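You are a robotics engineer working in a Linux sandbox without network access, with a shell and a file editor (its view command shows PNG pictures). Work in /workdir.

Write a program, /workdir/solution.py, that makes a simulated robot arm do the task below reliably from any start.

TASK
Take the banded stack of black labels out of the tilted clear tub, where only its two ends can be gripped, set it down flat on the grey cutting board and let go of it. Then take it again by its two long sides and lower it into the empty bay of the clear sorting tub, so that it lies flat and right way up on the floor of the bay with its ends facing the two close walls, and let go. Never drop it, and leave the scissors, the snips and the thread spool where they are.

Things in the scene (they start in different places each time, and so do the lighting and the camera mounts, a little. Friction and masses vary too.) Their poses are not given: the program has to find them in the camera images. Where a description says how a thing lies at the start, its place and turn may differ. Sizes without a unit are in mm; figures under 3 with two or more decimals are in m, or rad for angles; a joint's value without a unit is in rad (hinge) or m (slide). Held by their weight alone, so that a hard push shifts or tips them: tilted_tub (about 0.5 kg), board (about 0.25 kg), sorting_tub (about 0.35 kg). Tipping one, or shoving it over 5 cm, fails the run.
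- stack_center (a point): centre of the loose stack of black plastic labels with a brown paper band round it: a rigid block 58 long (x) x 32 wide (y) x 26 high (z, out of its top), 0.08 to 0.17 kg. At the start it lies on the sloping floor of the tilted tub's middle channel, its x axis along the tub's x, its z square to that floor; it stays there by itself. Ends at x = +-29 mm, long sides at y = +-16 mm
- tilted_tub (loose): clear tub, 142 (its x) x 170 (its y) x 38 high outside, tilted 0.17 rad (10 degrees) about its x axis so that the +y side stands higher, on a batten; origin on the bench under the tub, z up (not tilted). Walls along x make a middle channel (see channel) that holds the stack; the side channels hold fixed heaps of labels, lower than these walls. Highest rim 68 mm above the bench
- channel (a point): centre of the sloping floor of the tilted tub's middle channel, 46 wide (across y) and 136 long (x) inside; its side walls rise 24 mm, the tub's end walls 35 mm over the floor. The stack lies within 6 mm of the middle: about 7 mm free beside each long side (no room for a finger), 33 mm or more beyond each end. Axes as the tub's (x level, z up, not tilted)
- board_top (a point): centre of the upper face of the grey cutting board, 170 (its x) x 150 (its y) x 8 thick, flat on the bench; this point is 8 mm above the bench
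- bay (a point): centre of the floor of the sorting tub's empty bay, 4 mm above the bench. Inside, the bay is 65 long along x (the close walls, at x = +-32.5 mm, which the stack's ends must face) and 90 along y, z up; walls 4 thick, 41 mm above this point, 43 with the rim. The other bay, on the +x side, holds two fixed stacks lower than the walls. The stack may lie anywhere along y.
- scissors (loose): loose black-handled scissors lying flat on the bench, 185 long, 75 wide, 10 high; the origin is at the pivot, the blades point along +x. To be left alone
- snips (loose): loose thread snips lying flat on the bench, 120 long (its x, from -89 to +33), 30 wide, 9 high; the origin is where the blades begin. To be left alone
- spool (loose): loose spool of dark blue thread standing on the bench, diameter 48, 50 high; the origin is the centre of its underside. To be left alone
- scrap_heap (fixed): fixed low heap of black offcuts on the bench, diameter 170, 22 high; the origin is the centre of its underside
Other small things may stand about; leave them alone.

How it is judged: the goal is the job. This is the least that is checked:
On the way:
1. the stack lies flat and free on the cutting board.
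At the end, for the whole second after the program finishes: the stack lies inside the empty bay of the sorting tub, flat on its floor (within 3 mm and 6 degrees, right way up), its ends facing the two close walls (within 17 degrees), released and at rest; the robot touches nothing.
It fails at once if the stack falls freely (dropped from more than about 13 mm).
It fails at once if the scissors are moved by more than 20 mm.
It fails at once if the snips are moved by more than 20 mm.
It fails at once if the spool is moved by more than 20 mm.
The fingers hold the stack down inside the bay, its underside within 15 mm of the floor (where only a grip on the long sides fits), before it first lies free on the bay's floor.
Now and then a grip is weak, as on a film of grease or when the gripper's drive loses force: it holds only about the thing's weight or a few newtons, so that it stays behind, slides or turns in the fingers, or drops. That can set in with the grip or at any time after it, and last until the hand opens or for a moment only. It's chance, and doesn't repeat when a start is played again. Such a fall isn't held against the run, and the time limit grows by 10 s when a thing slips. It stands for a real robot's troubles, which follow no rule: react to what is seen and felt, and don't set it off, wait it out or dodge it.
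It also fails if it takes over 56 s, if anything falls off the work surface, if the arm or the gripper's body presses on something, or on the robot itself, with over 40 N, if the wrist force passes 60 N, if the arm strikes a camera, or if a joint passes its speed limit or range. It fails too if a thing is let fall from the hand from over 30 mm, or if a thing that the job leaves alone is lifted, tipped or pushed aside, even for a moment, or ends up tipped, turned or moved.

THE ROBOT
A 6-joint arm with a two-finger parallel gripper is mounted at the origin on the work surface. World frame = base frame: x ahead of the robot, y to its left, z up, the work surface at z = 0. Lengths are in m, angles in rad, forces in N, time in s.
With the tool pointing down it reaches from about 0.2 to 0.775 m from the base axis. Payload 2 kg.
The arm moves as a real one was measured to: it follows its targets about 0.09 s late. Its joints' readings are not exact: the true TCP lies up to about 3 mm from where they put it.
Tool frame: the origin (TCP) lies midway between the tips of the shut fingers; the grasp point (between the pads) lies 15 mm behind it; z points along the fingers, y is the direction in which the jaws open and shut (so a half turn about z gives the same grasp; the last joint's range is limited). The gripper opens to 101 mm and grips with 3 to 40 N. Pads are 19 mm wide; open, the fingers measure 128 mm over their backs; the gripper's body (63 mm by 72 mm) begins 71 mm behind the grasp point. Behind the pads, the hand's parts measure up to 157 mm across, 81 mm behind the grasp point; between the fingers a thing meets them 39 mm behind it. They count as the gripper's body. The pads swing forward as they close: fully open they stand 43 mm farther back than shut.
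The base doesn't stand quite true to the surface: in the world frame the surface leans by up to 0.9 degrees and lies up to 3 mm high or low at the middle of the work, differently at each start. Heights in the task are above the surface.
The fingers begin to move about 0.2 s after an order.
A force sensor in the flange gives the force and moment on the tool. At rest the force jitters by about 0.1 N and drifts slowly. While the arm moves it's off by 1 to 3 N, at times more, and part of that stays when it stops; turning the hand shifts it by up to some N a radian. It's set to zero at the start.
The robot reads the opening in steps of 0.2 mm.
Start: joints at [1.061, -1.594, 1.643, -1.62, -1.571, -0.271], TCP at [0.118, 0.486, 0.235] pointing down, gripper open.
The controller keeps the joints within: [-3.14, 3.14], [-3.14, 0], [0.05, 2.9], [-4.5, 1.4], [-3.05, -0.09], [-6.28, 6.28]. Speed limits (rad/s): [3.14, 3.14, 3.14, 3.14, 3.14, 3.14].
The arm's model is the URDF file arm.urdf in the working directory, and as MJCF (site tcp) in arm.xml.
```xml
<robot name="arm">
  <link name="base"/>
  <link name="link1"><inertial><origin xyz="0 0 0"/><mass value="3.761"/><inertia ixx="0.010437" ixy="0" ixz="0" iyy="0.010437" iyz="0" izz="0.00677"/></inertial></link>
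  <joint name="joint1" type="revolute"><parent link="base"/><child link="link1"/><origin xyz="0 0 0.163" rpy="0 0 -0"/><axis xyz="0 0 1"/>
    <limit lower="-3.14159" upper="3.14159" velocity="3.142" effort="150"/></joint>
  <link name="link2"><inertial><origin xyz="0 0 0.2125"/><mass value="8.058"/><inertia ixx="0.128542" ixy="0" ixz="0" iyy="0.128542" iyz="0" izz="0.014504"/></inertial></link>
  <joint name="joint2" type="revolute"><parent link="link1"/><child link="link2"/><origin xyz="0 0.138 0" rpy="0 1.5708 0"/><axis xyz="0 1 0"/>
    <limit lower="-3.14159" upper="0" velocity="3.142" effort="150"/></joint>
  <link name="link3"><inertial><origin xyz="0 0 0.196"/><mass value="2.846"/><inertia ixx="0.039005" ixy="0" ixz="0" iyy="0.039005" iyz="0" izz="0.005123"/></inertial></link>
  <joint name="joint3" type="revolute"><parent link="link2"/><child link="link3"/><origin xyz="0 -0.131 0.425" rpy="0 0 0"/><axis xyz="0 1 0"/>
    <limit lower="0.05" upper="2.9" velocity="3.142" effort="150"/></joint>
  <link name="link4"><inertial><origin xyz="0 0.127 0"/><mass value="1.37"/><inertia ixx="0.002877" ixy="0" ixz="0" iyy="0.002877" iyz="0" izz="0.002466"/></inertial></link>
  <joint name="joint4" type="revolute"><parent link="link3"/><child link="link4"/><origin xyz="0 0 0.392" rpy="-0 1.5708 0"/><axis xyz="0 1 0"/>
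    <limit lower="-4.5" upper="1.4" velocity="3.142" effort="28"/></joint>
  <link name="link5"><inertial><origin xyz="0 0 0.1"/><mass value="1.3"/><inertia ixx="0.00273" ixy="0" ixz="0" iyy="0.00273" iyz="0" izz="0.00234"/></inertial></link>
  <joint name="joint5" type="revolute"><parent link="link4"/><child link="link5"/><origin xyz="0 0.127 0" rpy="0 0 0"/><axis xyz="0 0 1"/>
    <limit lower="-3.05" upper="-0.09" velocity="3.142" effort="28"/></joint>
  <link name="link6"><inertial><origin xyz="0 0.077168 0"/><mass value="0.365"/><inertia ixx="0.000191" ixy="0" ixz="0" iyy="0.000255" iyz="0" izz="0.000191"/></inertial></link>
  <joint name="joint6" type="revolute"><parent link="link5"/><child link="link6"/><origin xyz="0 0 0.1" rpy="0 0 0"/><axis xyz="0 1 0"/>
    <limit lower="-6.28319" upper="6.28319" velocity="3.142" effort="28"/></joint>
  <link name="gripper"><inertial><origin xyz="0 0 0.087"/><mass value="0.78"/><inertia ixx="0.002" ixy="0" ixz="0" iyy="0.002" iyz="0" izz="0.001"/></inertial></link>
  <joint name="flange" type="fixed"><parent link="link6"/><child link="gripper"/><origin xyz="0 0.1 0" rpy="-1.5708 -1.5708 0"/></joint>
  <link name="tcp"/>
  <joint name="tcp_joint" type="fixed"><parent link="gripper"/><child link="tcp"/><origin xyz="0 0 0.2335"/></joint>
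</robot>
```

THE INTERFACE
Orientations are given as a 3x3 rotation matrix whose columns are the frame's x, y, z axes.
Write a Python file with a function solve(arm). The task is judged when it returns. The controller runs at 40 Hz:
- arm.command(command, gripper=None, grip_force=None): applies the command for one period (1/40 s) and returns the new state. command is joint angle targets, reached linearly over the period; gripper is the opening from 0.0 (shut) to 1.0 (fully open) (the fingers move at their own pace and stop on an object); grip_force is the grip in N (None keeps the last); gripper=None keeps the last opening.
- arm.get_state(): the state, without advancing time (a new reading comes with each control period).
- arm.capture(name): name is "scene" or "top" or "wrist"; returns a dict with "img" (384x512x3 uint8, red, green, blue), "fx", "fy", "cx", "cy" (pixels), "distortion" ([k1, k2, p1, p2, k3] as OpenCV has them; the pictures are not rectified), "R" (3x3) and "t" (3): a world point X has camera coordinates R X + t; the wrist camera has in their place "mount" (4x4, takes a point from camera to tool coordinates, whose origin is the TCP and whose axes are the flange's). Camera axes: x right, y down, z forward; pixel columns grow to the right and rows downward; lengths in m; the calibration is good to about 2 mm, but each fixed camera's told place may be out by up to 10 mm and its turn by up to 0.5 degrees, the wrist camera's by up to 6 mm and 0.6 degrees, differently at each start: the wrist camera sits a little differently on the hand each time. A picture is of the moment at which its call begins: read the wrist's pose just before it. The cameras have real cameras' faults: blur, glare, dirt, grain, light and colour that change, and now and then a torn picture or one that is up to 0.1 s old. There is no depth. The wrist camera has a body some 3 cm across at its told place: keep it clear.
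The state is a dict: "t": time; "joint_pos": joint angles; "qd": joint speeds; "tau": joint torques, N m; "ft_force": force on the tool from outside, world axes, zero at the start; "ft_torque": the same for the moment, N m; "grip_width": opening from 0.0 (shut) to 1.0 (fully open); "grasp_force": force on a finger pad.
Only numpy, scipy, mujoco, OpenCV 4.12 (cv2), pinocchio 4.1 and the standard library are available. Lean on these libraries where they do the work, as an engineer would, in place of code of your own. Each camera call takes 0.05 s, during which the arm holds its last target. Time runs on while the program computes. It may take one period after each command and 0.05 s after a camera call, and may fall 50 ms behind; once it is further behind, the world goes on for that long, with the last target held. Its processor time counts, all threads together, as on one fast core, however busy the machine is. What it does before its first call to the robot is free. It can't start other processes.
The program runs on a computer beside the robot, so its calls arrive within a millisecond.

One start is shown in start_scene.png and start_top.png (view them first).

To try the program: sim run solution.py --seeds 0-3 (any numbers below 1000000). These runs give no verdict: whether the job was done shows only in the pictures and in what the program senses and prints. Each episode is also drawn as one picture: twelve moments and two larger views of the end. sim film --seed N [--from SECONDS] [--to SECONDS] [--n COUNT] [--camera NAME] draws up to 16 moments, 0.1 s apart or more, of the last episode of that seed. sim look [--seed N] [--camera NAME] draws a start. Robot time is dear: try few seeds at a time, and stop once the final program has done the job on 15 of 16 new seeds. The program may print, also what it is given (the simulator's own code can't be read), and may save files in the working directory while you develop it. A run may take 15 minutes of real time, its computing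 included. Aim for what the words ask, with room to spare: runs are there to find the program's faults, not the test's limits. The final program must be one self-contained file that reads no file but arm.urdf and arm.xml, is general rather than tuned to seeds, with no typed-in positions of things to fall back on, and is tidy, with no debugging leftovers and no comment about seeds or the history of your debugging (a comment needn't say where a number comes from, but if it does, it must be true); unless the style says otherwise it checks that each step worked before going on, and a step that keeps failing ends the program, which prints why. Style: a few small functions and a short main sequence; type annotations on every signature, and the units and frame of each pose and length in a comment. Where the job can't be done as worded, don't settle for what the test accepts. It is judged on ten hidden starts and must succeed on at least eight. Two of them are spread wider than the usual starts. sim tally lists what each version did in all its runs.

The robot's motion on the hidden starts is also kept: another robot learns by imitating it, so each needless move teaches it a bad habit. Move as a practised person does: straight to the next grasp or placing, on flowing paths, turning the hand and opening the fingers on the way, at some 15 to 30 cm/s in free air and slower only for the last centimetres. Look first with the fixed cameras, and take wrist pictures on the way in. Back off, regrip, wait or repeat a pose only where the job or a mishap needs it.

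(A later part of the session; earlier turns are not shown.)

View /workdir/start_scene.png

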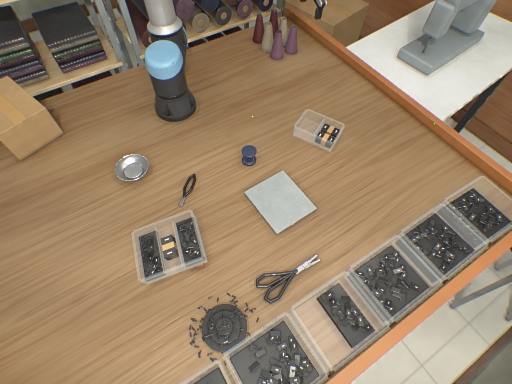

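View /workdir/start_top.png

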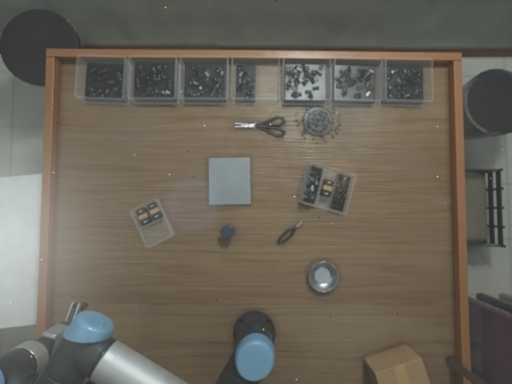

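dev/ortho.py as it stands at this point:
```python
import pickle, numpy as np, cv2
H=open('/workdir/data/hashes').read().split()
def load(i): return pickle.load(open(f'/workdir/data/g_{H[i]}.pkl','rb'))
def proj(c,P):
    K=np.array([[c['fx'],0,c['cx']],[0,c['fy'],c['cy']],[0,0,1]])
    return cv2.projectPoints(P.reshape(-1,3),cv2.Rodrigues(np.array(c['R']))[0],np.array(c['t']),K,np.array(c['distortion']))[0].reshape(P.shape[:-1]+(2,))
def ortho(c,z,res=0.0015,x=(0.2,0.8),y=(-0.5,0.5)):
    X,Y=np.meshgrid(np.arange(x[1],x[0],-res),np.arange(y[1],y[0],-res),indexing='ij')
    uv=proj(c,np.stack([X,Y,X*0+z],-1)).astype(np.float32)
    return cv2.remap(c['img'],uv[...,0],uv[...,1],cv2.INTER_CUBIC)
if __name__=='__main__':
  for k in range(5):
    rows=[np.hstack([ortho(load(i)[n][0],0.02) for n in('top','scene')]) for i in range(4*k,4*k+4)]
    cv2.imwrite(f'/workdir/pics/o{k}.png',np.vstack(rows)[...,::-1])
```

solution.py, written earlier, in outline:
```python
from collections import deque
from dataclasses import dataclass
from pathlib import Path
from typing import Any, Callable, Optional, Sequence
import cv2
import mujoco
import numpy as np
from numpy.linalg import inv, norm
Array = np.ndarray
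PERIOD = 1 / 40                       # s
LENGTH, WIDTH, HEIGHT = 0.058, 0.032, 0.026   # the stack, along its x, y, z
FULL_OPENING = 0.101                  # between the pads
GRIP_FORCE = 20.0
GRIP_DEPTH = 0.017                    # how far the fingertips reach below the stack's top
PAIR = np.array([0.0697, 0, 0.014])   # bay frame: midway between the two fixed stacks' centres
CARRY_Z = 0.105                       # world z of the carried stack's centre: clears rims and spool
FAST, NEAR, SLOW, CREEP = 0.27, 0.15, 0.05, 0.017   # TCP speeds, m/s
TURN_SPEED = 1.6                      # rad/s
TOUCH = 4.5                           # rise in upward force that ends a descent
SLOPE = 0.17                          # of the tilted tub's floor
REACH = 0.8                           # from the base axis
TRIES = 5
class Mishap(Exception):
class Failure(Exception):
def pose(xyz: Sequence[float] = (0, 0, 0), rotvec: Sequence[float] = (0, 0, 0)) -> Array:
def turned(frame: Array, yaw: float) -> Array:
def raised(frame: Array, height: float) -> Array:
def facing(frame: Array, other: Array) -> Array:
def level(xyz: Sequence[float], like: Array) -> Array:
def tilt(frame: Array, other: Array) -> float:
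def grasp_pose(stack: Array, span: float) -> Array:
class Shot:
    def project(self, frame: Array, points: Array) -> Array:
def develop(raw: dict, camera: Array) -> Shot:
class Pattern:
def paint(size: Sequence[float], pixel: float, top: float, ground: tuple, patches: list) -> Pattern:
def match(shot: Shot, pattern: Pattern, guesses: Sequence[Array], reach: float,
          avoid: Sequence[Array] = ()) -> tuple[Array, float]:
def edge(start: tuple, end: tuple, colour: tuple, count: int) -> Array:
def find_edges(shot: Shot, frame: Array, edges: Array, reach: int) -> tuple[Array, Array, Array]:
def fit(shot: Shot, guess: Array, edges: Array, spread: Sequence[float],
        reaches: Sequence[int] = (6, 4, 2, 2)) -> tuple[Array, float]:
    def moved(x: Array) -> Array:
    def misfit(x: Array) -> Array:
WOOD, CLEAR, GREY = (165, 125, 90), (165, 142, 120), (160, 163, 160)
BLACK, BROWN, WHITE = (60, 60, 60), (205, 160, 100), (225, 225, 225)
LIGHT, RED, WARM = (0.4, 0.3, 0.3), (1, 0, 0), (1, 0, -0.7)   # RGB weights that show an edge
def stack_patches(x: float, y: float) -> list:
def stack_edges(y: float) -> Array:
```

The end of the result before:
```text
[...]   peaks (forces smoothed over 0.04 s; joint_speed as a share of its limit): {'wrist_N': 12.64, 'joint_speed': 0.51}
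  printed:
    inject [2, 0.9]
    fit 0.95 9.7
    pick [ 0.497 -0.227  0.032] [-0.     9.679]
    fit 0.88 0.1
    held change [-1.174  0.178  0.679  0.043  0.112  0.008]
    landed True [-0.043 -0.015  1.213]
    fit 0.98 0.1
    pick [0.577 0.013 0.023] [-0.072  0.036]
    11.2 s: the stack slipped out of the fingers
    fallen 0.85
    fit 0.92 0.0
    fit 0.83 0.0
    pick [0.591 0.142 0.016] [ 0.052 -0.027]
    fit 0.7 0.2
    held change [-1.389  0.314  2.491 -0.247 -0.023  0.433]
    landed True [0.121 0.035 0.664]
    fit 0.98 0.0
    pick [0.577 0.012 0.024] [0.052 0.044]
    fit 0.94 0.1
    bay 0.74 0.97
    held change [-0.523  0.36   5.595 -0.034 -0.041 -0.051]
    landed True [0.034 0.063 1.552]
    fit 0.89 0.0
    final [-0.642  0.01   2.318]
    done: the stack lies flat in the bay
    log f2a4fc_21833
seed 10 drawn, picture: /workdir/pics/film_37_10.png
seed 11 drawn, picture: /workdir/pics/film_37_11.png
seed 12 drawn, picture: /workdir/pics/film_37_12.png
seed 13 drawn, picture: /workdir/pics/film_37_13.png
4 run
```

```bash
cd /workdir; python dev/plot.py 4b99c8 c71a45 adb1a8 f2a4fc
```

View /workdir/pics/p.png

View /workdir/pics/film_37_12.png

```text
read_image /workdir/pics/p.png failed: ret.returncode=1, ret.stderr=b'convert: the picture is 2040x4250 pixels; each side may be at most 4096\n'
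```

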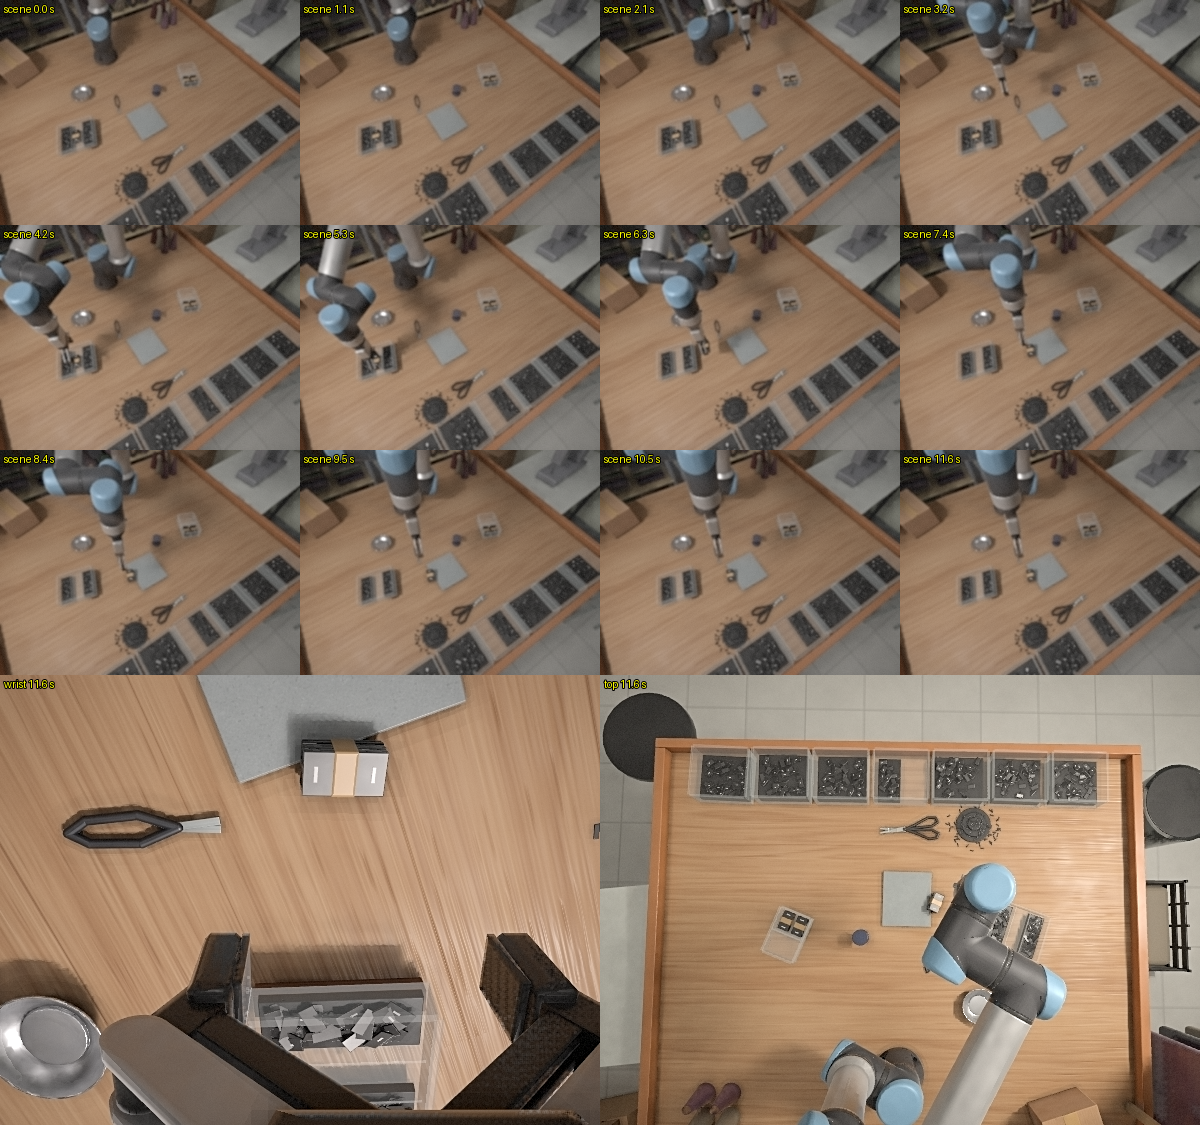

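```bash
cd /workdir; python dev/plot.py 4b99c8 c71a45 adb1a8
```

View /workdir/pics/p.png

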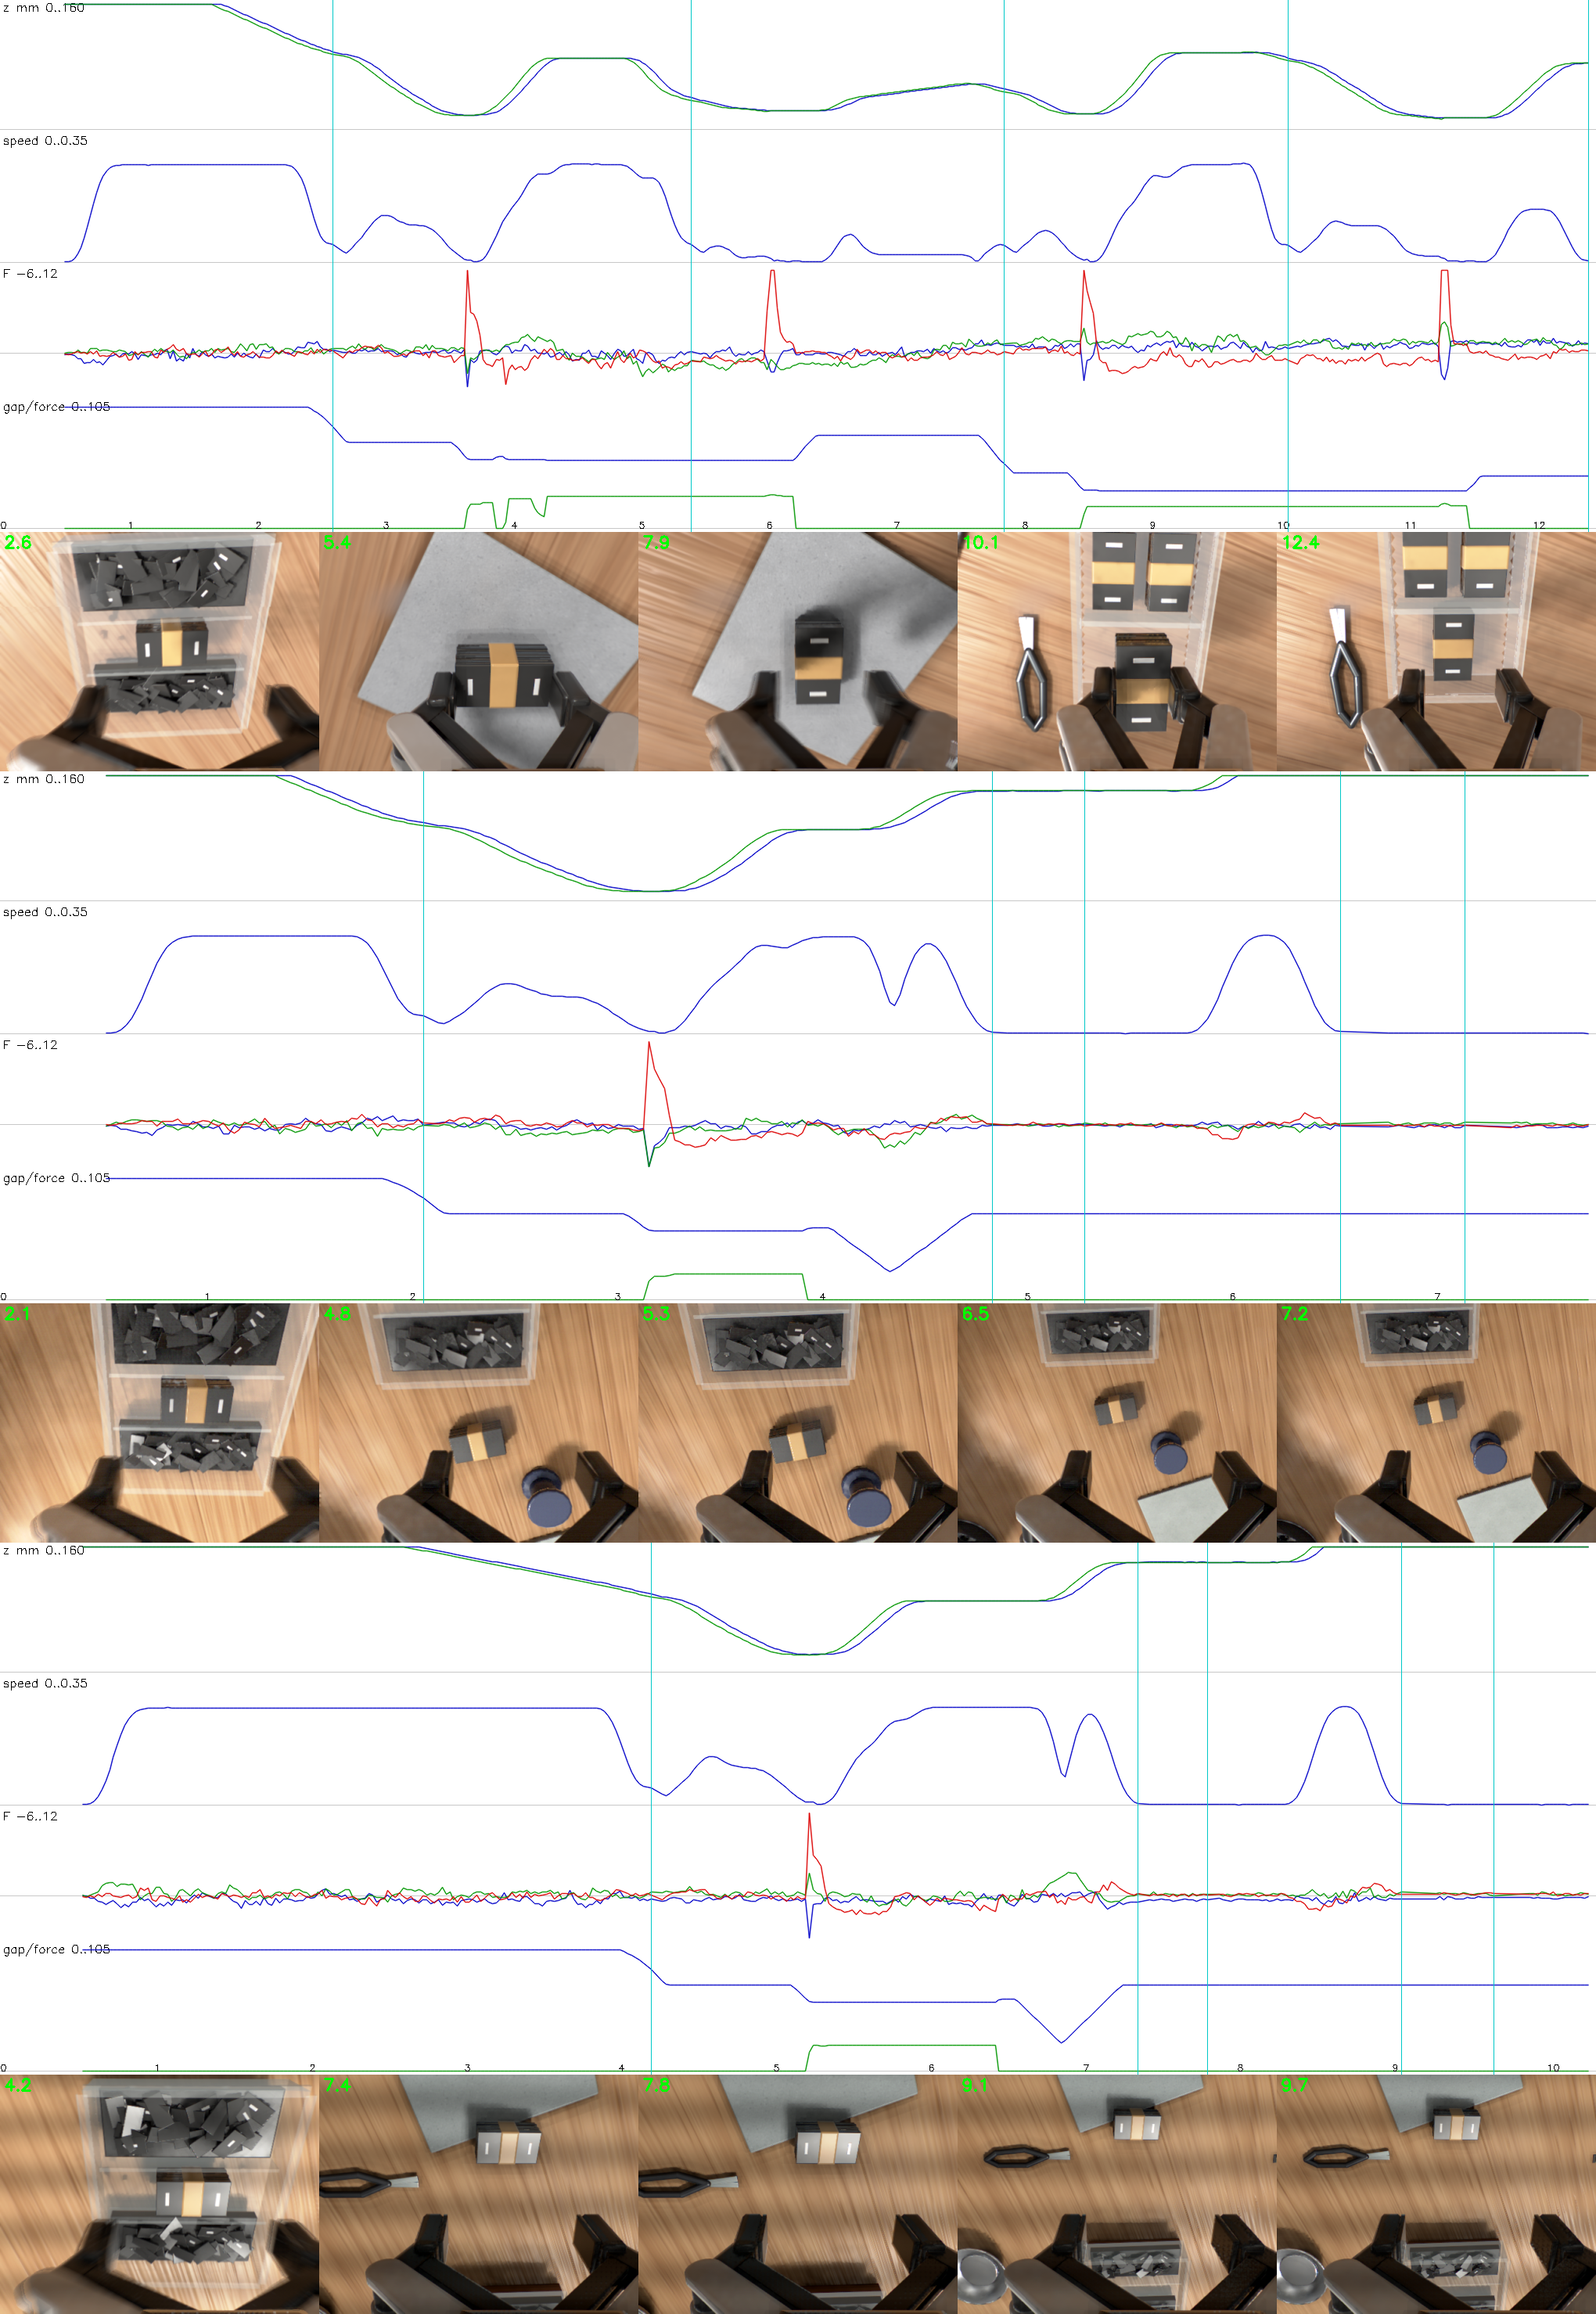

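```bash
cd /workdir; cat > dev/ttilt.py <<'E'
import sys,pickle,glob,io,contextlib,os; sys.path[:0]=['/workdir','/workdir/dev']
from solution import *; from ortho import load
np.set_printoptions(precision=2,suppress=True,linewidth=170)
def fixed(raw):
    v=pose(raw['t']); v[:3,:3]=raw['R']; return develop(raw,inv(v))
quiet=lambda:contextlib.redirect_stdout(io.StringIO())
FINE=paint((172, 200), 2.5, 0, WOOD, [(0, 0, 146, 172, CLEAR), (0, 53, 122, 46, BLACK),(0, -53, 122, 46, BLACK), *stack_patches(0, 0)])
for i in range(20):
    d=load(i); sh=[fixed(d[c][0]) for c in('top','scene')]
    with quiet(): T=locate(sh,TILTED_TUB,.04,range(-90,90,12))
    print(i,np.array([[match(s,FINE,[turned(T,a)@pose(rotvec=(r,0,0)) for a in np.radians(range(-6,7,2))],.025)[1] for r in(.17,-.17)] for s in sh]).ravel())
for f in sorted(glob.glob('data/r_*'),key=os.path.getmtime)[2:]:
    log,pics=pickle.load(open(f,'rb')); W=[(st,c) for n,st,c in pics if n=='wrist']
    told=np.array(W[0][1]['mount']); hand,_=fit(develop(W[0][1],told),np.eye(4),FINGER_EDGES,(.003,)*3+(.004,)*3,(22,22,10,4,2)); M=inv(hand)@told
    tc=forward(W[1][0]['joint_pos']); s=develop(W[1][1],tc@M); g=turned(level((*tc[:2,3],.032),tc),-np.pi/2)
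    rough,sc=match(s,STACK,[turned(g,a) for a in np.radians(range(-15,16,5))],.035)
    out=[]
    for r in(0,.17,-.17):
        T0=rough@pose((0,0,.013),(r,0,0))@pose((0,0,-.013))
        F,_=fit(s,T0,STACK_EDGES,(.005,.005,.01,.15,.1,.05)); T,q=fit(s,T0,STACK_EDGES,(.003,.003,.01,.005,.005,.05))
        p,n,ok=find_edges(s,T,STACK_EDGES,2); e=((p-s.project(T,STACK_EDGES[:,0]))*n).sum(1); e-=np.median(e)
        out.append('free %5.1f share %.2f soft %.3f'%(np.degrees(np.arcsin(F[2,1])),q,(ok/(1+(e/.4)**2)).mean()))
    T=fit(s,rough,STACK_EDGES,(.005,.005,.01,.15,.1,.05))[0]; T=level(T[:3,3],T)
    print(f[7:13],' | '.join(out),np.array([match(s,FINE,[T@pose(rotvec=(r,0,0))],.015)[1] for r in(.17,-.17)]))
E
python dev/ttilt.py
```

```text
0 [0.74 0.65 0.65 0.5 ]
1 [0.84 0.79 0.77 0.65]
2 [0.77 0.7  0.67 0.48]
3 [0.82 0.77 0.82 0.79]
4 [0.84 0.72 0.8  0.5 ]
5 [0.84 0.82 0.79 0.7 ]
6 [0.82 0.74 0.61 0.5 ]
7 [0.83 0.81 0.85 0.79]
8 [0.68 0.65 0.78 0.45]
9 [0.86 0.87 0.76 0.65]
10 [0.78 0.68 0.52 0.37]
11 [0.77 0.66 0.8  0.48]
12 [0.58 0.53 0.7  0.6 ]
13 [0.84 0.84 0.8  0.7 ]
14 [0.67 0.66 0.79 0.59]
15 [0.81 0.76 0.83 0.69]
16 [0.62 0.56 0.42 0.41]
17 [0.76 0.69 0.57 0.44]
18 [0.81 0.81 0.58 0.55]
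19 [0.59 0.56 0.68 0.66]
f65c80 free   9.0 share 0.84 soft 0.666 | free   9.3 share 0.94 soft 0.810 | free   8.8 share 0.79 soft 0.568 [0.77 0.64]
a2342c free   8.6 share 0.78 soft 0.665 | free   8.7 share 0.97 soft 0.815 | free   8.1 share 0.83 soft 0.615 [0.72 0.65]
5874b4 free  10.0 share 0.81 soft 0.666 | free  10.2 share 0.95 soft 0.837 | free   9.9 share 0.82 soft 0.575 [0.71 0.61]
42d4c2 free   9.5 share 0.83 soft 0.647 | free   9.7 share 0.94 soft 0.795 | free   9.2 share 0.79 soft 0.570 [0.69 0.56]
799d08 free   8.6 share 0.79 soft 0.600 | free   8.9 share 0.85 soft 0.735 | free   8.0 share 0.75 soft 0.525 [0.56 0.49]
af175b free   9.0 share 0.81 soft 0.647 | free   9.2 share 0.94 soft 0.859 | free   8.8 share 0.82 soft 0.577 [0.72 0.61]
1ea475 free   9.8 share 0.86 soft 0.606 | free   9.9 share 0.94 soft 0.743 | free   9.7 share 0.86 soft 0.553 [0.7  0.63]
c9566f free   7.4 share 0.88 soft 0.648 | free   7.6 share 0.94 soft 0.816 | free   7.1 share 0.82 soft 0.587 [0.75 0.66]
c71a45 free  10.1 share 0.83 soft 0.600 | free  10.4 share 0.92 soft 0.743 | free   9.8 share 0.77 soft 0.557 [0.52 0.4 ]
adb1a8 free   3.2 share 0.86 soft 0.570 | free   3.6 share 0.83 soft 0.703 | free   2.8 share 0.77 soft 0.501 [0.44 0.34]
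4b99c8 free   1.0 share 0.89 soft 0.641 | free   1.6 share 0.88 soft 0.690 | free   0.3 share 0.83 soft 0.589 [0.67 0.55]
f2a4fc free   8.9 share 0.84 soft 0.651 | free   9.0 share 0.95 soft 0.819 | free   8.8 share 0.80 soft 0.553 [0.7  0.57]
```

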